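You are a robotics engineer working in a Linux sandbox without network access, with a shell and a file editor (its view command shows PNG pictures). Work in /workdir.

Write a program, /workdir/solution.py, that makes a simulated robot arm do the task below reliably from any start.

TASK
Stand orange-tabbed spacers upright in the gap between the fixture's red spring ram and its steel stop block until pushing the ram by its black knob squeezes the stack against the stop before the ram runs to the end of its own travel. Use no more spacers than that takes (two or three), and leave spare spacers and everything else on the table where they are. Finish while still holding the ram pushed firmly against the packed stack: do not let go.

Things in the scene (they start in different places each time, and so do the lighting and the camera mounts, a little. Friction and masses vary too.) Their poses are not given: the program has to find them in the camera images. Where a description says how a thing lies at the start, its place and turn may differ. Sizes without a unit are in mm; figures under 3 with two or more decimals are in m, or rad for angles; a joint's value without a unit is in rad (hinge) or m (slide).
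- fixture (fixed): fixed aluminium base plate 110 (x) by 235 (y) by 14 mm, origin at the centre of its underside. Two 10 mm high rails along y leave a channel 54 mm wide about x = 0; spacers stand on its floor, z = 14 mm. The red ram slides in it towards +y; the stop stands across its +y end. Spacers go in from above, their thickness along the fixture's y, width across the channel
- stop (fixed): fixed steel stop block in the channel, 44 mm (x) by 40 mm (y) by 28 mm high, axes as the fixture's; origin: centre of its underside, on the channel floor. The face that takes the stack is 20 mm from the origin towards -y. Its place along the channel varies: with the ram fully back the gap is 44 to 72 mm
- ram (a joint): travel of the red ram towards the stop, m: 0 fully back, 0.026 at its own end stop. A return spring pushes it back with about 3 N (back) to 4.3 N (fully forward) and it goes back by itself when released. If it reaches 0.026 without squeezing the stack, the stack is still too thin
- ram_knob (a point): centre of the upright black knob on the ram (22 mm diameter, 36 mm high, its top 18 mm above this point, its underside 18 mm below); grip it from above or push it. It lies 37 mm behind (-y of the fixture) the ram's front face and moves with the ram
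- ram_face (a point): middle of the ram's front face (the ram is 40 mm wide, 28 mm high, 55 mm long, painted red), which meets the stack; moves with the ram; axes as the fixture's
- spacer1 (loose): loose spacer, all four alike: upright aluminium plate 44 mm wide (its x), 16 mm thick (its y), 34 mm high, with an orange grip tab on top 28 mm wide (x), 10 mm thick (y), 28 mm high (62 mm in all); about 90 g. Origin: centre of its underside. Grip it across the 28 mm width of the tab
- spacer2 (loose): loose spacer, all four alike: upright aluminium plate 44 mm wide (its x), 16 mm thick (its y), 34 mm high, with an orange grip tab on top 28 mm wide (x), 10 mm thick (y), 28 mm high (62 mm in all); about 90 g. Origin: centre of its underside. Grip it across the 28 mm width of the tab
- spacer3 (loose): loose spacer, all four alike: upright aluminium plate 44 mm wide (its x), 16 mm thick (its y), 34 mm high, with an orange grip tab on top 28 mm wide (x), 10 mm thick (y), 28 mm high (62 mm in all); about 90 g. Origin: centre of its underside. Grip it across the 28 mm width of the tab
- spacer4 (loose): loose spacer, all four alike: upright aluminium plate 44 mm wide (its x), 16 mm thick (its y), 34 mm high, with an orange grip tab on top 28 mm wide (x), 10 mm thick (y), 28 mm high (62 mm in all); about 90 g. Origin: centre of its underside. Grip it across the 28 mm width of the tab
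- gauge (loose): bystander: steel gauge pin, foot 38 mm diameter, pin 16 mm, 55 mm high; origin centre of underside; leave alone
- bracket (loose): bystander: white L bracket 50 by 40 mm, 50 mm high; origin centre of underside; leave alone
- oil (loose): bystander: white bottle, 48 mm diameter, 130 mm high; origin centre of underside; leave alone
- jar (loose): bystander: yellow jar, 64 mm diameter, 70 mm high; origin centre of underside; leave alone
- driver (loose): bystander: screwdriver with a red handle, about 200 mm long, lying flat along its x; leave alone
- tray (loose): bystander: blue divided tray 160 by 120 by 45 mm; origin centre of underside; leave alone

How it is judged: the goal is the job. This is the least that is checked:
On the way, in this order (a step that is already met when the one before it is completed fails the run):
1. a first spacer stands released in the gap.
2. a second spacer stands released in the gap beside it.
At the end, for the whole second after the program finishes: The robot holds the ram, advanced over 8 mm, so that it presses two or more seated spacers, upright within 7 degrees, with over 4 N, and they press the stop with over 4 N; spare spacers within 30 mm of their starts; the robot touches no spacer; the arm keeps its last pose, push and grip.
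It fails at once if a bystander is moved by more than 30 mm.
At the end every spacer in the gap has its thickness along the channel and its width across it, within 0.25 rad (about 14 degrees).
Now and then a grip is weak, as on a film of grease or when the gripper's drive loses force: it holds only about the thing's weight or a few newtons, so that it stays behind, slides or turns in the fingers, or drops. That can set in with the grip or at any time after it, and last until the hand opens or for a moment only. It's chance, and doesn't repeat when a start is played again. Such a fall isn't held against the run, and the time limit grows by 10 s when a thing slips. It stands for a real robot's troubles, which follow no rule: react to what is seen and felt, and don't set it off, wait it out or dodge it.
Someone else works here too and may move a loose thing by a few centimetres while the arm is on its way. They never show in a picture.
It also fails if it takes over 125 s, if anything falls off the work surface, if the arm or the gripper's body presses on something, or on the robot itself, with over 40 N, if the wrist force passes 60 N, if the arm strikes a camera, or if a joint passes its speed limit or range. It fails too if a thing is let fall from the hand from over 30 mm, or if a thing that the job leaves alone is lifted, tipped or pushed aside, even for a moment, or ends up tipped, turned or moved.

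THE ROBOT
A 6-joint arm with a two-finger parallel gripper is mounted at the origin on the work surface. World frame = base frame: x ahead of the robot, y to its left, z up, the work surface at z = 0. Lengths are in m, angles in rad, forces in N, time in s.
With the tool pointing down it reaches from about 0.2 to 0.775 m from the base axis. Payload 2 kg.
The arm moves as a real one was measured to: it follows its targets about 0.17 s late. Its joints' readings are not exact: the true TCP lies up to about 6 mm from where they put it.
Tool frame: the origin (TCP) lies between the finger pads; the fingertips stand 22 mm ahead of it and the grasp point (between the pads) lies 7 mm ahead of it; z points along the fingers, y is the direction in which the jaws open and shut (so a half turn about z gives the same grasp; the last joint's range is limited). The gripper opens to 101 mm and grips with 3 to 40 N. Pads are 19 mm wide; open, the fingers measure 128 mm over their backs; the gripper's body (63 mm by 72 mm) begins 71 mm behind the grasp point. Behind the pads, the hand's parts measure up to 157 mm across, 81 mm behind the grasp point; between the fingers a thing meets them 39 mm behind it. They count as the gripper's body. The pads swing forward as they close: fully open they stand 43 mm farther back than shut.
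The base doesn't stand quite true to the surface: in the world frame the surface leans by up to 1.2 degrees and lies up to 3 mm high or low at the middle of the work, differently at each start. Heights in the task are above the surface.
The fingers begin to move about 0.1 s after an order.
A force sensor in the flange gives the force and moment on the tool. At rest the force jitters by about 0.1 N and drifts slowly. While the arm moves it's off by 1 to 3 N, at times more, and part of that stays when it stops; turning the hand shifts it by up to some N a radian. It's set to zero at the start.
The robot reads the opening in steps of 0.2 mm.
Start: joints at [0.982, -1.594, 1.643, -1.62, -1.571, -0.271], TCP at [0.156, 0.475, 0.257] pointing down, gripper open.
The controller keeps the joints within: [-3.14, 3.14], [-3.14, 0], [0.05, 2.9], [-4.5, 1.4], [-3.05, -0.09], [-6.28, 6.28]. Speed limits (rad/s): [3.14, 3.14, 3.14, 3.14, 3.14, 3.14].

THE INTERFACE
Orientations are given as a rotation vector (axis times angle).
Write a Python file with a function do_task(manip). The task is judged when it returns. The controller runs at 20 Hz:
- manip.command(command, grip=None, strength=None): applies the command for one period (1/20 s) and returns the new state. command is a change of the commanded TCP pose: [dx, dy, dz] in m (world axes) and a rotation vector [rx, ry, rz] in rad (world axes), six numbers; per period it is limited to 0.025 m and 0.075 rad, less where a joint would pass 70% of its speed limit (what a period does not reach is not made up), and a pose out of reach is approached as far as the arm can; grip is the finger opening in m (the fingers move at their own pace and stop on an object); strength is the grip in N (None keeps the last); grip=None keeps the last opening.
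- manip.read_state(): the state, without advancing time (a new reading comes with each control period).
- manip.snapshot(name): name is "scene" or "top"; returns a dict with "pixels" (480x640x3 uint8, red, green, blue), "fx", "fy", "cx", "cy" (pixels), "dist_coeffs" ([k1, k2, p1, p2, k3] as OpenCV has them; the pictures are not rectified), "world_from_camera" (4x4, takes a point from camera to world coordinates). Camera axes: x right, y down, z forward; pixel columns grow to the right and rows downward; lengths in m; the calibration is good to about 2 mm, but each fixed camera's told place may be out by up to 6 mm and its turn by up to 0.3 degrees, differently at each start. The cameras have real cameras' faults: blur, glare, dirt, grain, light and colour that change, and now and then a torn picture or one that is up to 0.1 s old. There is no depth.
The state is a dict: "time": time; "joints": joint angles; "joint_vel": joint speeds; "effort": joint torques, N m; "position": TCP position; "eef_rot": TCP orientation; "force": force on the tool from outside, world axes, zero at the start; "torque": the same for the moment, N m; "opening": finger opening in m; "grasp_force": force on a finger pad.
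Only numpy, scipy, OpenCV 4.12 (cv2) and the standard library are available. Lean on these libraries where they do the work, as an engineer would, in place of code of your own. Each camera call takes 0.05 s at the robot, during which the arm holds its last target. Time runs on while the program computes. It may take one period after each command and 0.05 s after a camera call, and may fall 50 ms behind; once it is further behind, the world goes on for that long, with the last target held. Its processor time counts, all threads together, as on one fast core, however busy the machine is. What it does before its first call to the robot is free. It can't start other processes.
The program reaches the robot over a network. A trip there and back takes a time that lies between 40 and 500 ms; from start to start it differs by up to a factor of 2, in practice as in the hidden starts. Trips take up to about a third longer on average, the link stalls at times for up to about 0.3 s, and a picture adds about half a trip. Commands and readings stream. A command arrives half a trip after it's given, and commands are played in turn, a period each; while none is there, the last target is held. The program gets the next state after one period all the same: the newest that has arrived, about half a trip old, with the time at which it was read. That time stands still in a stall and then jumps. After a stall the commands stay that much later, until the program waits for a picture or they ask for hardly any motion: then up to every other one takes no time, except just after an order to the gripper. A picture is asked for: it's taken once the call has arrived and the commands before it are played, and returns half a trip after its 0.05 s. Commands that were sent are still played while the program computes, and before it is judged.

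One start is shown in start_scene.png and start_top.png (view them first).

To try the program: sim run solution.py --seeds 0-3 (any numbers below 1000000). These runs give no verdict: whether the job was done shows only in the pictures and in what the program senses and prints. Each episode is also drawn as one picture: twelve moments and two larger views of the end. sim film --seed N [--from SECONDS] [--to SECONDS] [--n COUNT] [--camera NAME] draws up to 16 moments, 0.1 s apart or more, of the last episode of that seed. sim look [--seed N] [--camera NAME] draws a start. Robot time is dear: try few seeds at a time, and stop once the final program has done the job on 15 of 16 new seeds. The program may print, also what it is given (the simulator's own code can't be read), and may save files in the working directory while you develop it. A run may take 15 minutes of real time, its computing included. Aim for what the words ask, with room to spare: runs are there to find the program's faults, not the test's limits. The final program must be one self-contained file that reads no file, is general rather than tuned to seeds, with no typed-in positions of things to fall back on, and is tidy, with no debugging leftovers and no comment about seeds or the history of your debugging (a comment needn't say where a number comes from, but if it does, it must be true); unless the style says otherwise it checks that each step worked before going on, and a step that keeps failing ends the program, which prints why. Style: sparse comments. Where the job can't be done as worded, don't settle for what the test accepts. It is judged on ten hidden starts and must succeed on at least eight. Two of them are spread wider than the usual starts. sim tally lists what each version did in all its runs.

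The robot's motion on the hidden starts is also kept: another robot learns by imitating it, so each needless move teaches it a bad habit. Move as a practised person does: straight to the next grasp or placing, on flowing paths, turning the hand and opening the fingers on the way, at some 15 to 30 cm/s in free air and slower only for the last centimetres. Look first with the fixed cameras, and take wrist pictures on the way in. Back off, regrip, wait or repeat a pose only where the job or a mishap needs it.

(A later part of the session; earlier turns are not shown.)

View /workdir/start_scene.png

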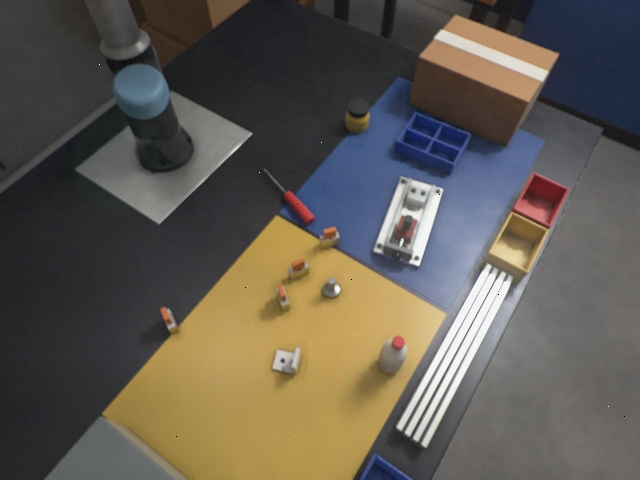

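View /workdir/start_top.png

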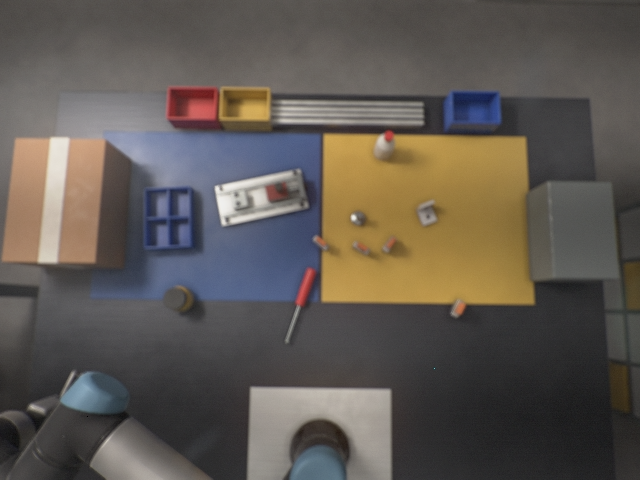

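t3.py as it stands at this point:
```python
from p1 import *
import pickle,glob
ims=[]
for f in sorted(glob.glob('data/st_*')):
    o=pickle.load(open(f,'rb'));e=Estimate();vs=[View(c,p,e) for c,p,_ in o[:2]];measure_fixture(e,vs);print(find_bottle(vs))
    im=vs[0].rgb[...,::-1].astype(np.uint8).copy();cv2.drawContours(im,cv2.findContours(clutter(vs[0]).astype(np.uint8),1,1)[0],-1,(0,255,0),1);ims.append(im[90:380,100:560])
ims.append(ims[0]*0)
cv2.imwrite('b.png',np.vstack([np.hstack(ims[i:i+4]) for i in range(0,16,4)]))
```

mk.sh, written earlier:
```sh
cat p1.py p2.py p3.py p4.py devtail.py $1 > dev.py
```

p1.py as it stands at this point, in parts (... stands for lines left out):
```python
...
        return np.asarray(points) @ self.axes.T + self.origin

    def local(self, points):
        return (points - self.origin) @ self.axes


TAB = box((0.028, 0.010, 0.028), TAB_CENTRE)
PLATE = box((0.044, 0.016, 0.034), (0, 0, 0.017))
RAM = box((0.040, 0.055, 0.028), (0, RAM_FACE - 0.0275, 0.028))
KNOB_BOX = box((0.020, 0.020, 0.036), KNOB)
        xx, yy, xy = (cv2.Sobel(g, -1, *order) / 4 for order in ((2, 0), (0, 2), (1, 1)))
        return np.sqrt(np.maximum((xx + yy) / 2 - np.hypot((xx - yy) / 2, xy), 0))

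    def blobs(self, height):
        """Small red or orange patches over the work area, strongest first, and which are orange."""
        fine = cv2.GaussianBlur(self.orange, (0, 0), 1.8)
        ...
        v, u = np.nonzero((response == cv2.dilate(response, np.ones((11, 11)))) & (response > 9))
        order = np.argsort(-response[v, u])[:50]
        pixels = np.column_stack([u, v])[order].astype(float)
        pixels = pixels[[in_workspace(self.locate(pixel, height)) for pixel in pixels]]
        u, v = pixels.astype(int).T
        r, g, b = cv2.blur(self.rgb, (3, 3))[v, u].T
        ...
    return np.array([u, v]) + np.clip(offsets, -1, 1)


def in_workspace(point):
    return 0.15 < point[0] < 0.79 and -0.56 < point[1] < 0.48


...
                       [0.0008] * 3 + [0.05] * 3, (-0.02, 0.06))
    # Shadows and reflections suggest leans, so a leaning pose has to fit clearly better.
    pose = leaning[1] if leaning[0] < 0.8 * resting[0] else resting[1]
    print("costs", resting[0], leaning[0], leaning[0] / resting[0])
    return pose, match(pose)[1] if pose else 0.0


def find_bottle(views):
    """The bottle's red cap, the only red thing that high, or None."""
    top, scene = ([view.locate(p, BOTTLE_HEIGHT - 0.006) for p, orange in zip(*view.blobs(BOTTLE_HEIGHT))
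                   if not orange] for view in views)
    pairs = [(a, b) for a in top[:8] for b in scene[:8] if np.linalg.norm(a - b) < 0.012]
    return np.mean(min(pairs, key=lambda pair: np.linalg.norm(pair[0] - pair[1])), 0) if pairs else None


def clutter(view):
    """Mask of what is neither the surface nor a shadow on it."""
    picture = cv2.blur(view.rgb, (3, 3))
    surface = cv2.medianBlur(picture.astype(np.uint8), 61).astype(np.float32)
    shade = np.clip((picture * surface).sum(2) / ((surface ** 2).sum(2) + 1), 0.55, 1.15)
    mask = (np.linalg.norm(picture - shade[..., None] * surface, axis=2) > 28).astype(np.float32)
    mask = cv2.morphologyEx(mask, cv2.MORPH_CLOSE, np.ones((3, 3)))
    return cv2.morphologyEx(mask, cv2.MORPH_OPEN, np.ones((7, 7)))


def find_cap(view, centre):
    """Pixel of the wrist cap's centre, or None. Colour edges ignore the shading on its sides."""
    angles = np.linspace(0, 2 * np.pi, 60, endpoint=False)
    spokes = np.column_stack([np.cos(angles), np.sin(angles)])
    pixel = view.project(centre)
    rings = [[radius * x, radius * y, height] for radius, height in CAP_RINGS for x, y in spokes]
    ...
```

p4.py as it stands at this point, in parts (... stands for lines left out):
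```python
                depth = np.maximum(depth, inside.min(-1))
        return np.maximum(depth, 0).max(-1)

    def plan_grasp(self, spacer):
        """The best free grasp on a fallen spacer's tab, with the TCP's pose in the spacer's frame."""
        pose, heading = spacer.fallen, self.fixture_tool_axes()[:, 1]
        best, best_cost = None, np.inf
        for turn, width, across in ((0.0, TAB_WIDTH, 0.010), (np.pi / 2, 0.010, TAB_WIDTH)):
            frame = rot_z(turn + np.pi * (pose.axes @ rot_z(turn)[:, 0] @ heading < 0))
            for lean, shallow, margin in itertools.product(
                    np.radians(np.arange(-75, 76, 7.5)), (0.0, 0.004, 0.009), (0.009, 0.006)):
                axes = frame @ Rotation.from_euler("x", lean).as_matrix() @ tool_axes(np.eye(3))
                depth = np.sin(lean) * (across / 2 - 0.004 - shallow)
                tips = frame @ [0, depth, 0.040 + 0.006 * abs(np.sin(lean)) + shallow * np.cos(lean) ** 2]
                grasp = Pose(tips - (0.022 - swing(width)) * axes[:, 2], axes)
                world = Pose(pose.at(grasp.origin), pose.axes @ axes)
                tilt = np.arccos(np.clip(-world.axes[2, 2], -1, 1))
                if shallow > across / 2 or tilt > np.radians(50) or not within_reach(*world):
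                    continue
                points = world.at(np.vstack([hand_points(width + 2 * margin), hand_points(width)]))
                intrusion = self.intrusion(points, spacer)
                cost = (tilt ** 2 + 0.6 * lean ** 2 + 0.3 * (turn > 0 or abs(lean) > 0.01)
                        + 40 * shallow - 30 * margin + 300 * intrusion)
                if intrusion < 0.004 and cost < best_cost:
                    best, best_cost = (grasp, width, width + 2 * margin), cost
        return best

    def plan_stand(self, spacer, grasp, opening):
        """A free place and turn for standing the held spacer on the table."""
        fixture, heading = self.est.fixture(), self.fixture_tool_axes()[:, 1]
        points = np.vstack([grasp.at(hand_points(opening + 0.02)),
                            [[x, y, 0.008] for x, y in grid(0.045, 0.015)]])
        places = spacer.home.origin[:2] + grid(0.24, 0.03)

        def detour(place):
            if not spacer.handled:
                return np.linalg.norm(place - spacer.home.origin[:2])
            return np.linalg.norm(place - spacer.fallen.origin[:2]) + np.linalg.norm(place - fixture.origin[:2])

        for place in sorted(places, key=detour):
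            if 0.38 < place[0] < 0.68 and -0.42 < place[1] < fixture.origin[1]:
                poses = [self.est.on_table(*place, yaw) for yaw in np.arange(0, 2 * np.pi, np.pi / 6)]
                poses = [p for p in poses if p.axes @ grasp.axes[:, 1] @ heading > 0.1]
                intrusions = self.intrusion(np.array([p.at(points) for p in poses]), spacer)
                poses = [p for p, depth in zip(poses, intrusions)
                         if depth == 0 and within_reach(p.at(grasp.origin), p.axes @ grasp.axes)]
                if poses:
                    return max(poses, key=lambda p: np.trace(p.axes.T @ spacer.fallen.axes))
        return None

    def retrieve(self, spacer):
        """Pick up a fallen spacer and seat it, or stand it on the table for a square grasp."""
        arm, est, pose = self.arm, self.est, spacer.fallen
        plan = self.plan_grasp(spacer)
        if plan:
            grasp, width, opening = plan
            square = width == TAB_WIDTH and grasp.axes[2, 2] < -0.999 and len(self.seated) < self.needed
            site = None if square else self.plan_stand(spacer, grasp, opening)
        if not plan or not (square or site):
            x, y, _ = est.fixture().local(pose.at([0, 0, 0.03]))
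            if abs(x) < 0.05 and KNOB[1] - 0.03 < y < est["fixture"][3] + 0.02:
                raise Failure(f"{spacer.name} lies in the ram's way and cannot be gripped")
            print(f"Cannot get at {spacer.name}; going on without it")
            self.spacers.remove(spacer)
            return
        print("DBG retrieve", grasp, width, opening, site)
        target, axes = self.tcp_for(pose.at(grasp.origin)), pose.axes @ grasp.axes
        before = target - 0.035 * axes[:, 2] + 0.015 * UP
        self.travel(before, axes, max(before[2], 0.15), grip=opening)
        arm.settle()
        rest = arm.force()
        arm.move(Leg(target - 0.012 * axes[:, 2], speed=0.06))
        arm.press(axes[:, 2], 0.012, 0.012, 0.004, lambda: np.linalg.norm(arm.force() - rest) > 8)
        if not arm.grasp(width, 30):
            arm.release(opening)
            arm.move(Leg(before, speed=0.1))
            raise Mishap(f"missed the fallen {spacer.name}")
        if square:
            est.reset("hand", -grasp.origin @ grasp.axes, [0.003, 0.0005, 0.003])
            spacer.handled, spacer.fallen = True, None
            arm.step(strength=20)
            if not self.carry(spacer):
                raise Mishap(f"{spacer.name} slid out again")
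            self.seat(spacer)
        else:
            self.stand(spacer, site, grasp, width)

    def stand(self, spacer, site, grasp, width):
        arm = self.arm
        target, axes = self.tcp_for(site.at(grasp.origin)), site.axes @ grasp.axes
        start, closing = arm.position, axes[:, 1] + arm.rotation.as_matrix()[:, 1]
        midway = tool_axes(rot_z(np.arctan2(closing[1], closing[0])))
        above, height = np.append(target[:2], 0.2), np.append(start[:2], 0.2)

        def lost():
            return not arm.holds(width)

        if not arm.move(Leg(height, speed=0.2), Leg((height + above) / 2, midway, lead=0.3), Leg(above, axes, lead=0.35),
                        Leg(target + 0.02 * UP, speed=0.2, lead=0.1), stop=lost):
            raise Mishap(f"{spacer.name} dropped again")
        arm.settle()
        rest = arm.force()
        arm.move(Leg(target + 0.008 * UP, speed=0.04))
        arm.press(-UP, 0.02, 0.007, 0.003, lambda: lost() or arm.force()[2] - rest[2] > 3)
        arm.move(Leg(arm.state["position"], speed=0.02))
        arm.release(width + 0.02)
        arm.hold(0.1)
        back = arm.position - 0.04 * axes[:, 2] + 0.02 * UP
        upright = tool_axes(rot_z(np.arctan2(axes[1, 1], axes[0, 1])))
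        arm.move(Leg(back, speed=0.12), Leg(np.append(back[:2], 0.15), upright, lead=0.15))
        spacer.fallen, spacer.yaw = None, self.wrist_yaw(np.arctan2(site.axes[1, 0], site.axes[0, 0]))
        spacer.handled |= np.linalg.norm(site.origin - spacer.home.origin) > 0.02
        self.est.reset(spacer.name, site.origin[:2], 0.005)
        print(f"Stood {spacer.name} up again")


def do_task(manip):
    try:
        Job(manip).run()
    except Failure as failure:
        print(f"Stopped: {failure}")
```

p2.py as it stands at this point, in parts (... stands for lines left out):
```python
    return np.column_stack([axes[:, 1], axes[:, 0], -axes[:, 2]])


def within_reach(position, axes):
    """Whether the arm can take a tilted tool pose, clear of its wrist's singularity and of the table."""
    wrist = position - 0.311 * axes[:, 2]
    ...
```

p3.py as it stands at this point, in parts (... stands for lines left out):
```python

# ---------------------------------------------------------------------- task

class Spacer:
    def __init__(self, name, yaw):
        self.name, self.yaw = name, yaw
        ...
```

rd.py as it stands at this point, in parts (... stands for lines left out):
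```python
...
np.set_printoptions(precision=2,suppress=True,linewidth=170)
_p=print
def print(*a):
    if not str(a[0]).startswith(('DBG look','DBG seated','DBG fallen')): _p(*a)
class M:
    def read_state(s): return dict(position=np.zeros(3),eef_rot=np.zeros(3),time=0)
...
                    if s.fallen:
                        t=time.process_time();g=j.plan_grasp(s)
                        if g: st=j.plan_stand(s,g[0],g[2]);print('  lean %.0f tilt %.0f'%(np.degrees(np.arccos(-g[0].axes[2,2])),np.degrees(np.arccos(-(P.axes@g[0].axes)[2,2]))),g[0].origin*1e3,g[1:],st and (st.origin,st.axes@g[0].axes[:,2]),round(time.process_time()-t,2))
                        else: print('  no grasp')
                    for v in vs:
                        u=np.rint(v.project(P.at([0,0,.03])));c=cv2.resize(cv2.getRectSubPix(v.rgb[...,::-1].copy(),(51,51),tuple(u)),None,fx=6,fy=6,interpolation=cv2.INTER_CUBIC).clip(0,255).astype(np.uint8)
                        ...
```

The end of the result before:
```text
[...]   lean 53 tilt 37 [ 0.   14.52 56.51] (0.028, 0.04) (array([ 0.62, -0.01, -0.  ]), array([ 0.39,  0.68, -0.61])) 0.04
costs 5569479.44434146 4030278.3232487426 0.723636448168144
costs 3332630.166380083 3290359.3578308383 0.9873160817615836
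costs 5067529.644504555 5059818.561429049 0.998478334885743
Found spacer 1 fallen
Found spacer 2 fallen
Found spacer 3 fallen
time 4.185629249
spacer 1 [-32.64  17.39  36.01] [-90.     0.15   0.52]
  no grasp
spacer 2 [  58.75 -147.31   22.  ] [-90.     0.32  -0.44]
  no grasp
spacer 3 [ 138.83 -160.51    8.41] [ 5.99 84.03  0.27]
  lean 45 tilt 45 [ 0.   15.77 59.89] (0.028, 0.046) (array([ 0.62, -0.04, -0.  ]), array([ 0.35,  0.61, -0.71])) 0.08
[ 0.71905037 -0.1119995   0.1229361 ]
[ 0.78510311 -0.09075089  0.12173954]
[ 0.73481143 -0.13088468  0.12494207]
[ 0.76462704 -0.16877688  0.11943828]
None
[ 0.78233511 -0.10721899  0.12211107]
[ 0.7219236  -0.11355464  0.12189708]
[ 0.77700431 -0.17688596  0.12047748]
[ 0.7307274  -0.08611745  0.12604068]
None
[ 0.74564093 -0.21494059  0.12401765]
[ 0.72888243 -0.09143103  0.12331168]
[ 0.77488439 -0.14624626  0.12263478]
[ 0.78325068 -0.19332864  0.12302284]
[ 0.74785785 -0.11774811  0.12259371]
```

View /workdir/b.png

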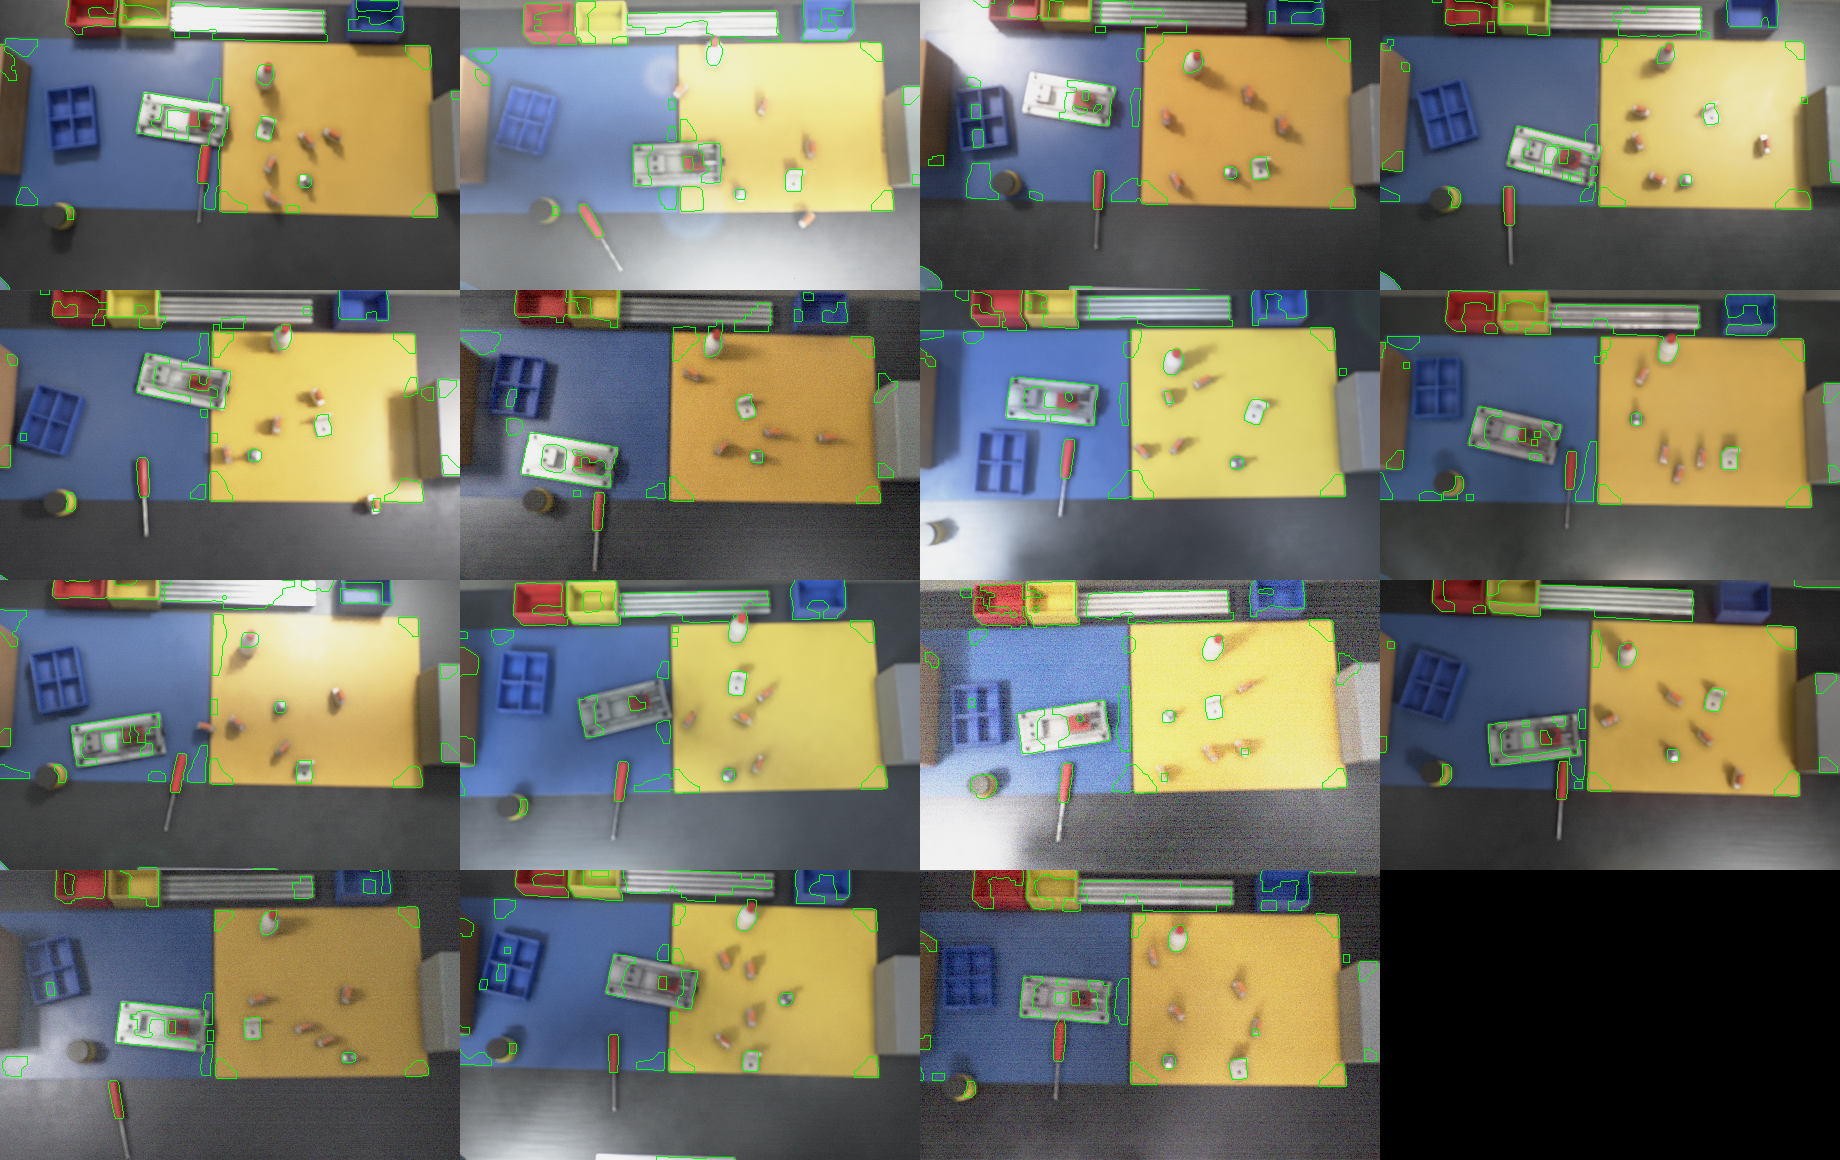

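```bash
cd /workdir; python3 - <<'E'
s=open('p1.py').read()
a=s.index("def clutter(view)");b=s.index("def find_cap(")
s=s[:a]+'''def clutter(view):
    """Mask of what is neither a nearby surface's colour nor a shadow on it."""
    picture = cv2.resize(view.rgb, None, fx=0.5, fy=0.5, interpolation=cv2.INTER_AREA)
    median = cv2.medianBlur(picture.astype(np.uint8), 31).astype(np.float32)
    mask = np.ones(picture.shape[:2], np.float32)
    for shift in ((0, 0), (9, 9), (9, -9), (-9, 9), (-9, -9)):
        surface = np.roll(median, shift, (0, 1))
        shade = np.clip((picture * surface).sum(2) / ((surface ** 2).sum(2) + 1), 0.55, 1.15)
        mask *= np.linalg.norm(picture - shade[..., None] * surface, axis=2) > 26
    mask = cv2.morphologyEx(cv2.resize(mask, None, fx=2, fy=2), cv2.MORPH_CLOSE, np.ones((3, 3)))
    return cv2.morphologyEx(mask, cv2.MORPH_OPEN, np.ones((7, 7)))


'''+s[b:]
s=s.replace("def blobs(self, height):","def blobs(self, height, far=0.79):").replace("in_workspace(self.locate(pixel, height))","in_workspace(self.locate(pixel, height), far)").replace("def in_workspace(point):","def in_workspace(point, far):").replace("point[0] < 0.79","point[0] < far").replace("view.blobs(BOTTLE_HEIGHT)","view.blobs(BOTTLE_HEIGHT, 0.85)").replace("for a in top[:8] for b in scene[:8] if","for a in top for b in scene if")
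s=s.replace('''    print("costs", resting[0], leaning[0], leaning[0] / resting[0])\n''','''    print("DBG costs", resting[0], leaning[0], leaning[0] / resting[0])\n''')
open('p1.py','w').write(s)
s=open('p4.py').read()
a=s.index("    def plan_grasp");b=s.index("    def retrieve")
s=s[:a]+'''    def plan_grasp(self, spacer):
        """The best free grasp on a fallen spacer's tab, or None."""
        pose, heading = spacer.fallen, self.fixture_tool_axes()[:, 1]
        best, best_cost = None, np.inf
        for (turn, width, across), lean in itertools.product(
                ((0.0, TAB_WIDTH, 0.010), (np.pi / 2, 0.010, TAB_WIDTH)), np.radians(np.arange(-105, 106, 7.5))):
            frame = rot_z(turn + np.pi * (pose.axes @ rot_z(turn)[:, 0] @ heading < 0))
            axes = frame @ Rotation.from_euler("x", lean).as_matrix() @ tool_axes(np.eye(3))
            tilt = np.arccos(np.clip(-(pose.axes @ axes)[2, 2], -1, 1))
            if tilt > np.radians(50) or not within_reach(pose.at(TAB_CENTRE), pose.axes @ axes):
                continue
            # The hand cannot lean far enough to stand it up from a steep grasp: it is laid down elsewhere first.
            steep = abs(lean) > np.radians(70)
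            attitude = Pose(np.zeros(3), np.eye(3))
            if steep:
                lying = Rotation.from_rotvec(-np.sign(lean) * np.pi / 2 * frame[:, 0]).as_matrix()
                attitude = Pose((0.008 if turn == 0 else 0.022) * UP - lying @ [0, 0, 0.03], lying)
            for shallow, outward, margin in itertools.product((0, 0.15, 0.3), (0, 0.004, 0.008), (0.009, 0.006)):
                tips = frame @ [0, np.sin(lean) * (across * (0.5 - shallow) - 0.004),
                                0.040 + 0.006 * abs(np.sin(lean)) + outward]
                hold = Pose(tips - (0.022 - swing(width)) * axes[:, 2], axes)
                points = np.vstack([hand_points(width + 2 * margin), hand_points(width)])
                intrusion = self.intrusion(pose.at(hold.at(points)), spacer)
                cost = (tilt ** 2 + 0.6 * lean ** 2 + 0.3 * (turn > 0 or abs(lean) > 0.01) + steep
                        + shallow + 40 * outward - 30 * margin + 300 * intrusion)
                if intrusion < 0.004 and cost < best_cost:
                    best, best_cost = Grasp(hold, width, width + 2 * margin, attitude), cost
        return best

    def plan_site(self, spacer, grasp):
        """A free pose on the table to which the held spacer can be brought, or None."""
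        fixture, heading = self.est.fixture(), self.fixture_tool_axes()[:, 1]
        upright = grasp.attitude.axes[2, 2] > 0.5
        footprint = [[x, y, 0.008] for x, y in grid(0.045 if upright else 0.075, 0.015)]
        points = np.vstack([grasp.attitude.at(grasp.hold.at(hand_points(grasp.width + 0.03))), footprint])

        def detour(place):
            if not spacer.handled:
                return np.linalg.norm(place - spacer.home.origin[:2])
            return np.linalg.norm(place - spacer.fallen.origin[:2]) + np.linalg.norm(place - fixture.origin[:2])

        for place in sorted(spacer.home.origin[:2] + grid(0.3, 0.03), key=detour):
            if not (0.38 < place[0] < 0.66 and -0.42 < place[1] < fixture.origin[1]):
                continue
            sites = []
            for yaw in np.arange(0, 2 * np.pi, np.pi / 6):
                ground = self.est.on_table(*place, yaw)
                site = ground.carry(grasp.attitude)
                tool = site.carry(grasp.hold)
                if tool.axes[:, 1] @ heading > 0.1 and within_reach(*tool):
                    sites.append((site, ground.at(points)))
            if sites:
                depths = self.intrusion(np.array([points for _, points in sites]), spacer)
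                free = [site for (site, _), depth in zip(sites, depths) if depth < (1e-6 if upright else 0.004)]
                if free:
                    return max(free, key=lambda site: np.trace(site.axes.T @ spacer.fallen.axes))
        return None

'''+s[b:]
a=s.index("    def retrieve");b=s.index("def do_task")
s=s[:a]+'''    def retrieve(self, spacer):
        """Pick up a fallen spacer and seat it, or set it on the table for a better grasp."""
        arm, est = self.arm, self.est
        grasp = self.plan_grasp(spacer)
        square = (grasp and grasp.width == TAB_WIDTH and grasp.hold.axes[2, 2] < -0.999
                  and len(self.seated) < self.needed)
        site = self.plan_site(spacer, grasp) if grasp and not square else None
        if not (square or site):
            x, y, _ = est.fixture().local(spacer.fallen.at([0, 0, 0.03]))
            if abs(x) < 0.05 and KNOB[1] - 0.03 < y < est["fixture"][3] + 0.02:
                raise Failure(f"{spacer.name} lies in the ram's way and cannot be gripped")
            print(f"Cannot get at {spacer.name}; going on without it")
            self.spacers.remove(spacer)
            return
        point, axes = spacer.fallen.carry(grasp.hold)
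        print("DBG retrieve", np.degrees(np.arccos(-grasp.hold.axes[2, 2])), np.degrees(np.arccos(-axes[2, 2])), grasp.hold.origin, grasp[1:3], site and site.origin, arm.state["time"])
        target = self.tcp_for(point)
        before = target - 0.03 * axes[:, 2] + 0.015 * UP
        self.travel(before, axes, max(before[2], 0.15), grip=grasp.opening)
        arm.settle()
        rest = arm.force()
        arm.move(Leg(target - 0.010 * axes[:, 2], speed=0.06))
        arm.press(axes[:, 2], 0.010, 0.012, 0.004, lambda: np.linalg.norm(arm.force() - rest) > 8)
        if not arm.grasp(grasp.width, 20):
            arm.release(grasp.opening)
            arm.move(Leg(before, speed=0.1))
            raise Mishap(f"missed the fallen {spacer.name}")
        print("DBG grasped", arm.state["opening"], arm.force() - rest)
        if square:
            est.reset("hand", -grasp.hold.origin @ grasp.hold.axes, [0.003, 0.0005, 0.003])
            spacer.handled, spacer.fallen = True, None
            if not self.carry(spacer):
                raise Mishap(f"{spacer.name} slid out again")
            self.seat(spacer)
        else:
            self.set_down(spacer, site, grasp)

    def set_down(self, spacer, site, grasp):
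        arm = self.arm
        point, axes = site.carry(grasp.hold)
        target = self.tcp_for(point)
        raised, above = np.append(arm.position[:2], 0.2), np.append(target[:2], 0.2)

        def lost():
            return not arm.holds(grasp.width)

        midway = plumb(axes[:, 1] + arm.rotation.as_matrix()[:, 1])
        if not arm.move(Leg(raised, speed=0.2), Leg((raised + above) / 2, midway, lead=0.3),
                        Leg(above, axes, lead=0.35), Leg(target + 0.02 * UP, speed=0.2, lead=0.1), stop=lost):
            raise Mishap(f"{spacer.name} dropped again")
        arm.settle()
        rest = arm.force()
        arm.move(Leg(target + 0.008 * UP, speed=0.04))
        arm.press(-UP, 0.02, 0.007, 0.003, lambda: lost() or arm.force()[2] - rest[2] > 3)
        print("DBG set down", arm.state["position"] - target)
        arm.move(Leg(arm.state["position"], speed=0.02))
        arm.release(grasp.width + 0.02)
        arm.hold(0.1)
        back = arm.position - 0.04 * axes[:, 2] + 0.02 * UP
        arm.move(Leg(back, speed=0.12), Leg(np.append(back[:2], 0.15), plumb(axes[:, 1]), lead=0.15))
        spacer.handled |= np.linalg.norm(site.origin - spacer.home.origin) > 0.02
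        if site.axes[2, 2] < 0.5:
            spacer.fallen = site
            raise Mishap(f"{spacer.name} had to be laid down in a freer place")
        spacer.fallen, spacer.yaw = None, self.wrist_yaw(np.arctan2(site.axes[1, 0], site.axes[0, 0]))
        self.est.reset(spacer.name, site.origin[:2], 0.005)
        print(f"Stood {spacer.name} up again")


'''+s[b:]
open('p4.py','w').write(s)
s=open('p1.py').read()
s=s.replace('''        return (points - self.origin) @ self.axes
''','''        return (points - self.origin) @ self.axes

    def carry(self, pose):
        return Pose(self.at(pose.origin), self.axes @ pose.axes)
''')
open('p1.py','w').write(s)
s=open('p2.py').read()
s=s.replace('''def within_reach(''','''def plumb(closing):
    return tool_axes(rot_z(np.arctan2(closing[1], closing[0])))


def within_reach(''')
open('p2.py','w').write(s)
s=open('p3.py').read()
s=s.replace('''class Spacer:''','''# `hold` is the TCP's pose in the spacer's frame, `attitude` how the spacer will be set down.
Grasp = namedtuple("Grasp", "hold width opening attitude")


class Spacer:''')
open('p3.py','w').write(s)
s=open('rd.py').read()
a=s.index("                        if g:");b=s.index("                        else: print('  no")
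s=s[:a]+"                        if g: st=j.plan_site(s,g);print('  lean %.0f tilt %.0f'%(np.degrees(np.arccos(-g[0].axes[2,2])),np.degrees(np.arccos(-(P.axes@g[0].axes)[2,2]))),g[0].origin*1e3,g[1:3],st and (st.origin,st.axes@g[0].axes[:,2]),round(time.process_time()-t,2))\n"+s[b:]
open('rd.py','w').write(s.replace("'DBG fallen'","'DBG fallen','DBG costs'"))
E
OMP_NUM_THREADS=1 python3 rd.py keep/*.pkl; python3 t3.py | grep -c None;  sh mk.sh; sim run dev.py --seeds 3,6,7,12,14 | sed 's/np.float64//g; s/\(\.[0-9]\{4\}\)[0-9]*/\1/g'
```

View /workdir/b.png

```text
Found spacer 3 in the gap
time 1.289465952
spacer 3 [-0.3 32.  62. ] [ 0.47 -0.2  90.  ]
Found spacer 4 standing
time 1.4217006119999995
spacer 3 [ 0.54 30.75 62.  ] [ 0.44 -0.17 90.  ]
spacer 4 [ -16.22 -149.02   48.  ] [ 0.45  0.16 90.  ]
Found spacer 2 fallen
Found spacer 4 fallen
time 2.345531113
spacer 2 [  14.6  -142.77    8.05] [-0.44 90.   -0.17]
  lean 90 tilt 0 [ 0.   18.31 46.  ] (0.028, 0.046) (array([ 0.66, -0.21,  0.01]), array([ 0.01, -0.  , -1.  ])) 0.19
spacer 3 [ 0.58 30.68 62.  ] [ 0.44 -0.17 90.  ]
spacer 4 [ -63.3  -198.31    8.  ] [ 0.41 90.   -0.24]
  lean 60 tilt 30 [ 0.   15.85 54.85] (0.028, 0.046) (array([ 0.57, -0.05, -0.  ]), array([-0.75, -0.44, -0.5 ])) 0.15
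Found spacer 1 fallen
time 1.2225715829999988
spacer 1 [-32.67  17.43  36.01] [-90.     0.15   0.52]
  lean 68 tilt 22 [-10.55   0.    57.74] (0.01, 0.027999999999999997) (array([ 0.62,  0.12, -0.  ]), array([-0.  ,  0.92, -0.39])) 0.14
Found spacer 2 standing
Found spacer 1 fallen
Found spacer 3 fallen
time 3.3037564770000003
spacer 1 [-32.66  17.45  36.01] [-90.     0.15   0.52]
  lean 68 tilt 22 [-10.55   0.    57.74] (0.01, 0.027999999999999997) (array([ 0.62,  0.12, -0.  ]), array([-0.  ,  0.92, -0.39])) 0.18
spacer 3 [ 138.97 -161.17    9.44] [ 3.9  86.12  0.39]
  lean 53 tilt 37 [ 0.   14.52 56.51] (0.028, 0.046) (array([ 0.62, -0.01, -0.  ]), array([-0.01,  0.79, -0.61])) 0.15
Found spacer 1 fallen
Found spacer 2 fallen
Found spacer 3 fallen
time 3.851870439999999
spacer 1 [-32.64  17.39  36.01] [-90.     0.15   0.52]
  lean 68 tilt 22 [-10.55   0.    57.74] (0.01, 0.027999999999999997) (array([ 0.62,  0.12, -0.  ]), array([-0.  ,  0.92, -0.39])) 0.13
spacer 2 [  58.75 -147.31   22.  ] [-90.     0.32  -0.44]
  lean 53 tilt 38 [-9.06  0.   57.8 ] (0.01, 0.027999999999999997) (array([ 0.55, -0.03, -0.  ]), array([-0.01,  0.79, -0.61])) 0.14
spacer 3 [ 138.83 -160.51    8.41] [ 5.99 84.03  0.27]
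  lean 60 tilt 30 [ 0.   15.85 54.85] (0.028, 0.046) (array([ 0.62, -0.04, -0.  ]), array([ 0.43,  0.75, -0.51])) 0.18
0
seed 3: ran (34.78 s, 0.61 s of it while the program computed)
  peaks (forces smoothed over 0.04 s; joint_speed as a share of its limit): {'wrist_N': 36.39, 'joint_speed': 0.34}; upsets: ['spacer1 was moved 25 mm at 5.1 s']
  printed:
    data/run_3443323.pkl
    Gap 64.6 mm
    DBG cost [(0.57), (0.36), (0.48), (0.26)]
    DBG cap [342.8554 161.24  ] [343.0527 162.2838] ((-0.5318), (0.3247))
    DBG look 0.7 mm -4.9 deg ((0.1535), (57.9098))
    DBG held 0.0273 [-0.062  -0.4631] -4.1972 ((0.1160), (46.6197))
    DBG hand [-0.035  -0.0316 60.8614] 3.0
    DBG touch 15.94+-1.47 [-0.7749  0.4803  4.4786] 9.5083
    DBG cost [(0.57), (0.36), (0.48)]
    DBG seated scene [ 0.9195  2.0651 -0.0095] -4.3576 ((0.0938), (47.1987))
    DBG look 1.0 mm -0.3 deg ((0.0825), (47.7777))
    DBG held 0.0271 [-0.5222 -0.2278] -4.1285 ((0.1316), (45.9861))
    DBG hand [-0.3337 -0.137  61.0123] 3.0
    DBG touch 15.63+-1.24 [-0.6102  0.131   4.0031] 17.7833
    DBG cost [(0.57), (0.48)]
    DBG seated scene [ 1.7436  1.7344 -0.0118] -3.4965 ((0.1263), (45.1006))
    DBG look 1.0 mm -2.2 deg ((0.0801), (44.1138))
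    DBG held 0.0271 [-0.3571 -0.7468] -0.0420 ((0.1099), (44.0240))
    DBG hand [ 0.0594 -0.2278 60.4794] 3.0
    DBG touch 13.88+-1.17 [-1.344  -0.0717  6.168 ] 27.65
    DBG relief [-0.7301 -0.      0.1389] [-9.8959  0.1544  8.3575] 0.0218 29.6833
    DBG push [-15.6494 -28.0197  17.0562] 0.0165 0.0197 32.9333
    DBG travel 0.0165 0.0165
    Holding the ram against 3 spacers
    end time 33.2333
seed 6: ran (37.19 s, 0.63 s of it while the program computed)
  peaks (forces smoothed over 0.04 s; joint_speed as a share of its limit): {'wrist_N': 48.55, 'joint_speed': 0.39}
  printed:
    data/run_3986586.pkl
    Gap 61.2 mm
    DBG cost [(0.46), (0.35), (0.29), (0.5)]
    DBG cap [363.3805 207.1116] [364.1287 206.7886] ((-0.2356), (0.2672))
    DBG look 0.5 mm -3.6 deg ((0.1116), (34.4188))
    DBG lost at 6.625 [ 0.0006 -0.0001  0.0617]
    spacer 3 stayed behind
    DBG look 1.8 mm -2.5 deg ((0.1144), (35.1419))
    DBG held 0.0271 [-0.7697 -0.6056] 0.9458 ((0.1821), (27.4847))
    DBG hand [-0.7837 -0.0866 60.9063] 3.0
    DBG touch 15.34+-1.59 [-0.7877 -0.1158  4.3675] 12.8833
    DBG cost [(0.46), (0.39), (0.5)]
    DBG seated scene [  2.2545 -11.967   -0.0062] 14.6547 ((1.5544), (2.3364))
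    DBG seated top [ 2.7544  2.6245 -0.0062] 8.5557 ((0.1667), (51.4801))
    DBG look 0.8 mm -1.7 deg ((0.1132), (30.1438))
    DBG held 0.0266 [ 0.4592 -0.9933] 5.0923 ((0.2854), (23.6189))
    DBG hand [ 0.7134 -0.0272 59.8764] 3.0
    DBG touch 20.59+-1.16 [-1.962   0.2072 13.8532] 20.8833
    DBG cost [(0.46), (0.5)]
    DBG seated scene [ 1.2309  6.305  -0.0062] 2.4167 ((0.2846), (38.0403))
    DBG seated top [ 1.2979  4.0882 -0.0062] -11.4929 ((0.2169), (49.3433))
    DBG look 0.4 mm -2.6 deg ((0.0899), (39.4637))
    DBG held 0.0271 [-0.5538  0.4075] 1.1463 ((0.1650), (31.4778))
    DBG hand [-0.7066 -0.0853 61.5104] 3.0
    DBG touch 14.32+-1.08 [-1.0061  0.038   6.1124] 30.45
    DBG relief [-1.39   -0.      0.1481] [-10.0661  -0.1018   9.1633] 0.0234 32.45
    DBG push [-16.2736 -27.4796  17.6577] 0.0135 0.0200 35.3917
    DBG travel 0.0135 0.0130
    Holding the ram against 3 spacers
    end time 35.7
seed 7: ran (33.51 s, 0.59 s of it while the program computed)
  peaks (forces smoothed over 0.04 s; joint_speed as a share of its limit): {'wrist_N': 34.81, 'joint_speed': 0.46}
  printed:
    data/run_3296910.pkl
    Gap 67.6 mm
    DBG cost [(0.26), (0.31), (0.33), (0.4)]
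    DBG cap [379.7794 229.4826] [380.1894 228.3303] ((-0.0044), (0.4866))
    DBG look 0.3 mm -2.3 deg ((0.0950), (37.2011))
    DBG held 0.0271 [-0.3396  0.5265] 0.6865 ((0.1148), (38.2751))
    DBG hand [-0.0911 -0.0138 61.5121] 3.0
    DBG touch 16.32+-1.55 [-1.2111 -0.8704  6.318 ] 9.3667
    DBG cost [(0.31), (0.33), (0.4)]
    DBG seated scene [ 1.8302  1.2198 -0.0121] -0.6390 ((0.0629), (47.5064))
    DBG look 0.2 mm 0.0 deg ((0.0502), (49.8041))
    DBG held 0.0271 [-0.2324 -0.0049] 0.0659 ((0.1243), (34.0556))
    DBG hand [-0.1603 -0.047  61.0639] 3.0
    DBG touch 15.08+-0.97 [-0.6303  0.0067  4.2621] 17.8
    DBG cost [(0.33), (0.4)]
    DBG seated scene [ 2.1739  0.1701 -0.0122] -3.5198 ((0.1401), (42.4403))
    DBG look 0.1 mm -0.1 deg ((0.0491), (45.9127))
    DBG held 0.0271 [-0.1971 -0.0825] 1.3676 ((0.1064), (37.2208))
    DBG hand [-0.1283 -0.0678 61.0081] 3.0
    DBG touch 14.00+-0.97 [-0.6752 -0.5727  4.5918] 26.1417
    DBG relief [-0.7461 -0.      0.0611] [-10.4247   0.5585   7.9451] 0.0220 28.2
    DBG push [-15.8549 -26.7063  15.7624] 0.0202 0.0197 31.7
    DBG travel 0.0202 0.0196
    Holding the ram against 3 spacers
    end time 32.0
seed 12: ran (41.23 s, 0.5 s of it while the program computed)
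  peaks (forces smoothed over 0.04 s; joint_speed as a share of its limit): {'wrist_N': 34.89, 'joint_speed': 0.35}
  printed:
    data/run_3478180.pkl
    Gap 57.3 mm
    DBG cost [(0.59), (0.37), (0.23), (0.27)]
    DBG cap [322.7415 235.0517] [322.8081 235.231 ] ((-0.0783), (0.3361))
    DBG look 0.2 mm -1.1 deg ((0.1043), (60.2306))
    DBG held 0.0271 [-0.0518 -0.2393] 2.3575 ((0.1016), (65.5998))
    DBG hand [ 0.0053 -0.0231 60.94  ] 3.0
    DBG touch 14.64+-1.53 [-1.3546  0.7621  3.998 ] 10.15
    DBG cost [(0.59), (0.37), (0.27)]
    DBG seated scene [ 2.3226  0.6903 -0.0057] -1.5840 ((0.0511), (63.0221))
    DBG look 0.1 mm -0.4 deg ((0.0973), (51.8712))
    DBG held 0.0273 [ 0.0939 -0.1245] 1.2396 ((0.1054), (64.7127))
    DBG hand [ 0.1405 -0.0029 60.8806] 3.0
    DBG touch 13.27+-1.18 [-1.1681  0.159   5.6484] 18.7667
    DBG relief [-1.6373 -0.      0.1681] [-10.2646   1.1609   7.889 ] 0.0239 21.0583
    DBG push [-15.603  -26.4226  15.5384] 0.0257 0.0200 25.0667
    DBG travel 0.0257 0.0252
    The stack is still too thin
    DBG cost [(0.59), (0.37)]
    DBG seated scene [ 1.9966  2.5503 -0.0058] -4.8897 ((0.1556), (52.5763))
    DBG look 0.2 mm -0.1 deg ((0.0693), (55.6166))
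    DBG held 0.0273 [-0.7695  0.4052] 3.8965 ((0.0964), (58.4623))
    DBG hand [-0.8309 -0.0782 61.5574] 3.0
    DBG touch 13.14+-1.13 [-0.2506  0.2512  3.7004] 34.6
    DBG relief [-1.6575 -0.      0.1714] [-10.0924   1.0056   8.3961] 0.0239 36.6917
    DBG push [-16.6684 -26.7277  16.8607] 0.0098 0.0200 39.3417
    DBG travel 0.0098 0.0092
    Holding the ram against 3 spacers
    end time 39.6417
seed 14: ran (42.67 s, 0.6 s of it while the program computed)
  peaks (forces smoothed over 0.04 s; joint_speed as a share of its limit): {'wrist_N': 36.86, 'joint_speed': 0.54}
  printed:
    data/run_3640984.pkl
    Gap 59.1 mm
    DBG cost [(0.43), (0.31), (0.59), (0.23)]
    DBG cap [283.0812 216.5118] [286.2021 215.8084] ((0.2638), (0.2704))
    DBG look 1.3 mm 0.0 deg ((0.1321), (81.5210))
    DBG held 0.0266 [-1.2957  1.6658] 9.0162 ((0.1471), (71.6103))
    DBG hand [-1.4948  0.0064 62.4343] 3.0
    DBG touch 17.53+-1.33 [-1.8342 -0.8479 10.0289] 9.525
    DBG cost [(0.43), (0.31), (0.59)]
    DBG seated scene [ 0.9905  3.5128 -0.0034] -2.9375 ((0.0913), (69.3062))
    DBG look 0.5 mm -1.1 deg ((0.0893), (68.5093))
    DBG held 0.0273 [-0.2642 -1.7212] 4.2792 ((0.1615), (63.4535))
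    DBG hand [ 0.9394 -0.2253 60.0975] 3.0
    DBG touch 10.14+-0.90 [-0.7647 -0.847   5.5427] 19.0333
    DBG relief [-0.5559 -0.      0.0206] [-8.145  -1.7843  8.1035] 0.0209 21.4667
    DBG push [ -6.8483 -29.19     8.146 ] 0.0257 0.0197 25.525
    DBG travel 0.0257 0.0270
    The stack is still too thin
    DBG cost [(0.43), (0.59)]
    DBG seated scene [ 0.2826  2.1303 -0.0032] -2.8235 ((0.1208), (62.2002))
    DBG look 0.7 mm -0.8 deg ((0.1358), (60.3209))
    DBG held 0.0271 [-0.31   -1.2763] 6.0742 ((0.1276), (73.9610))
    DBG hand [ 1.1432 -0.2252 60.3896] 3.0
    DBG touch 12.00+-1.00 [-2.106   0.0103  7.5553] 35.8667
    DBG relief [-0.7698 -0.      0.0516] [-8.9513 -1.7274  9.253 ] 0.0223 37.925
    DBG push [-14.0524 -30.3709  15.5251] 0.0110 0.0200 40.775
    DBG travel 0.0110 0.0109
    Holding the ram against 3 spacers
    end time 41.0667
seed 3 drawn, picture: /workdir/pics/film_31_3.png
seed 6 drawn, picture: /workdir/pics/film_31_6.png
seed 7 drawn, picture: /workdir/pics/film_31_7.png
seed 12 drawn, picture: /workdir/pics/film_31_12.png
seed 14 drawn, picture: /workdir/pics/film_31_14.png
5 run
```

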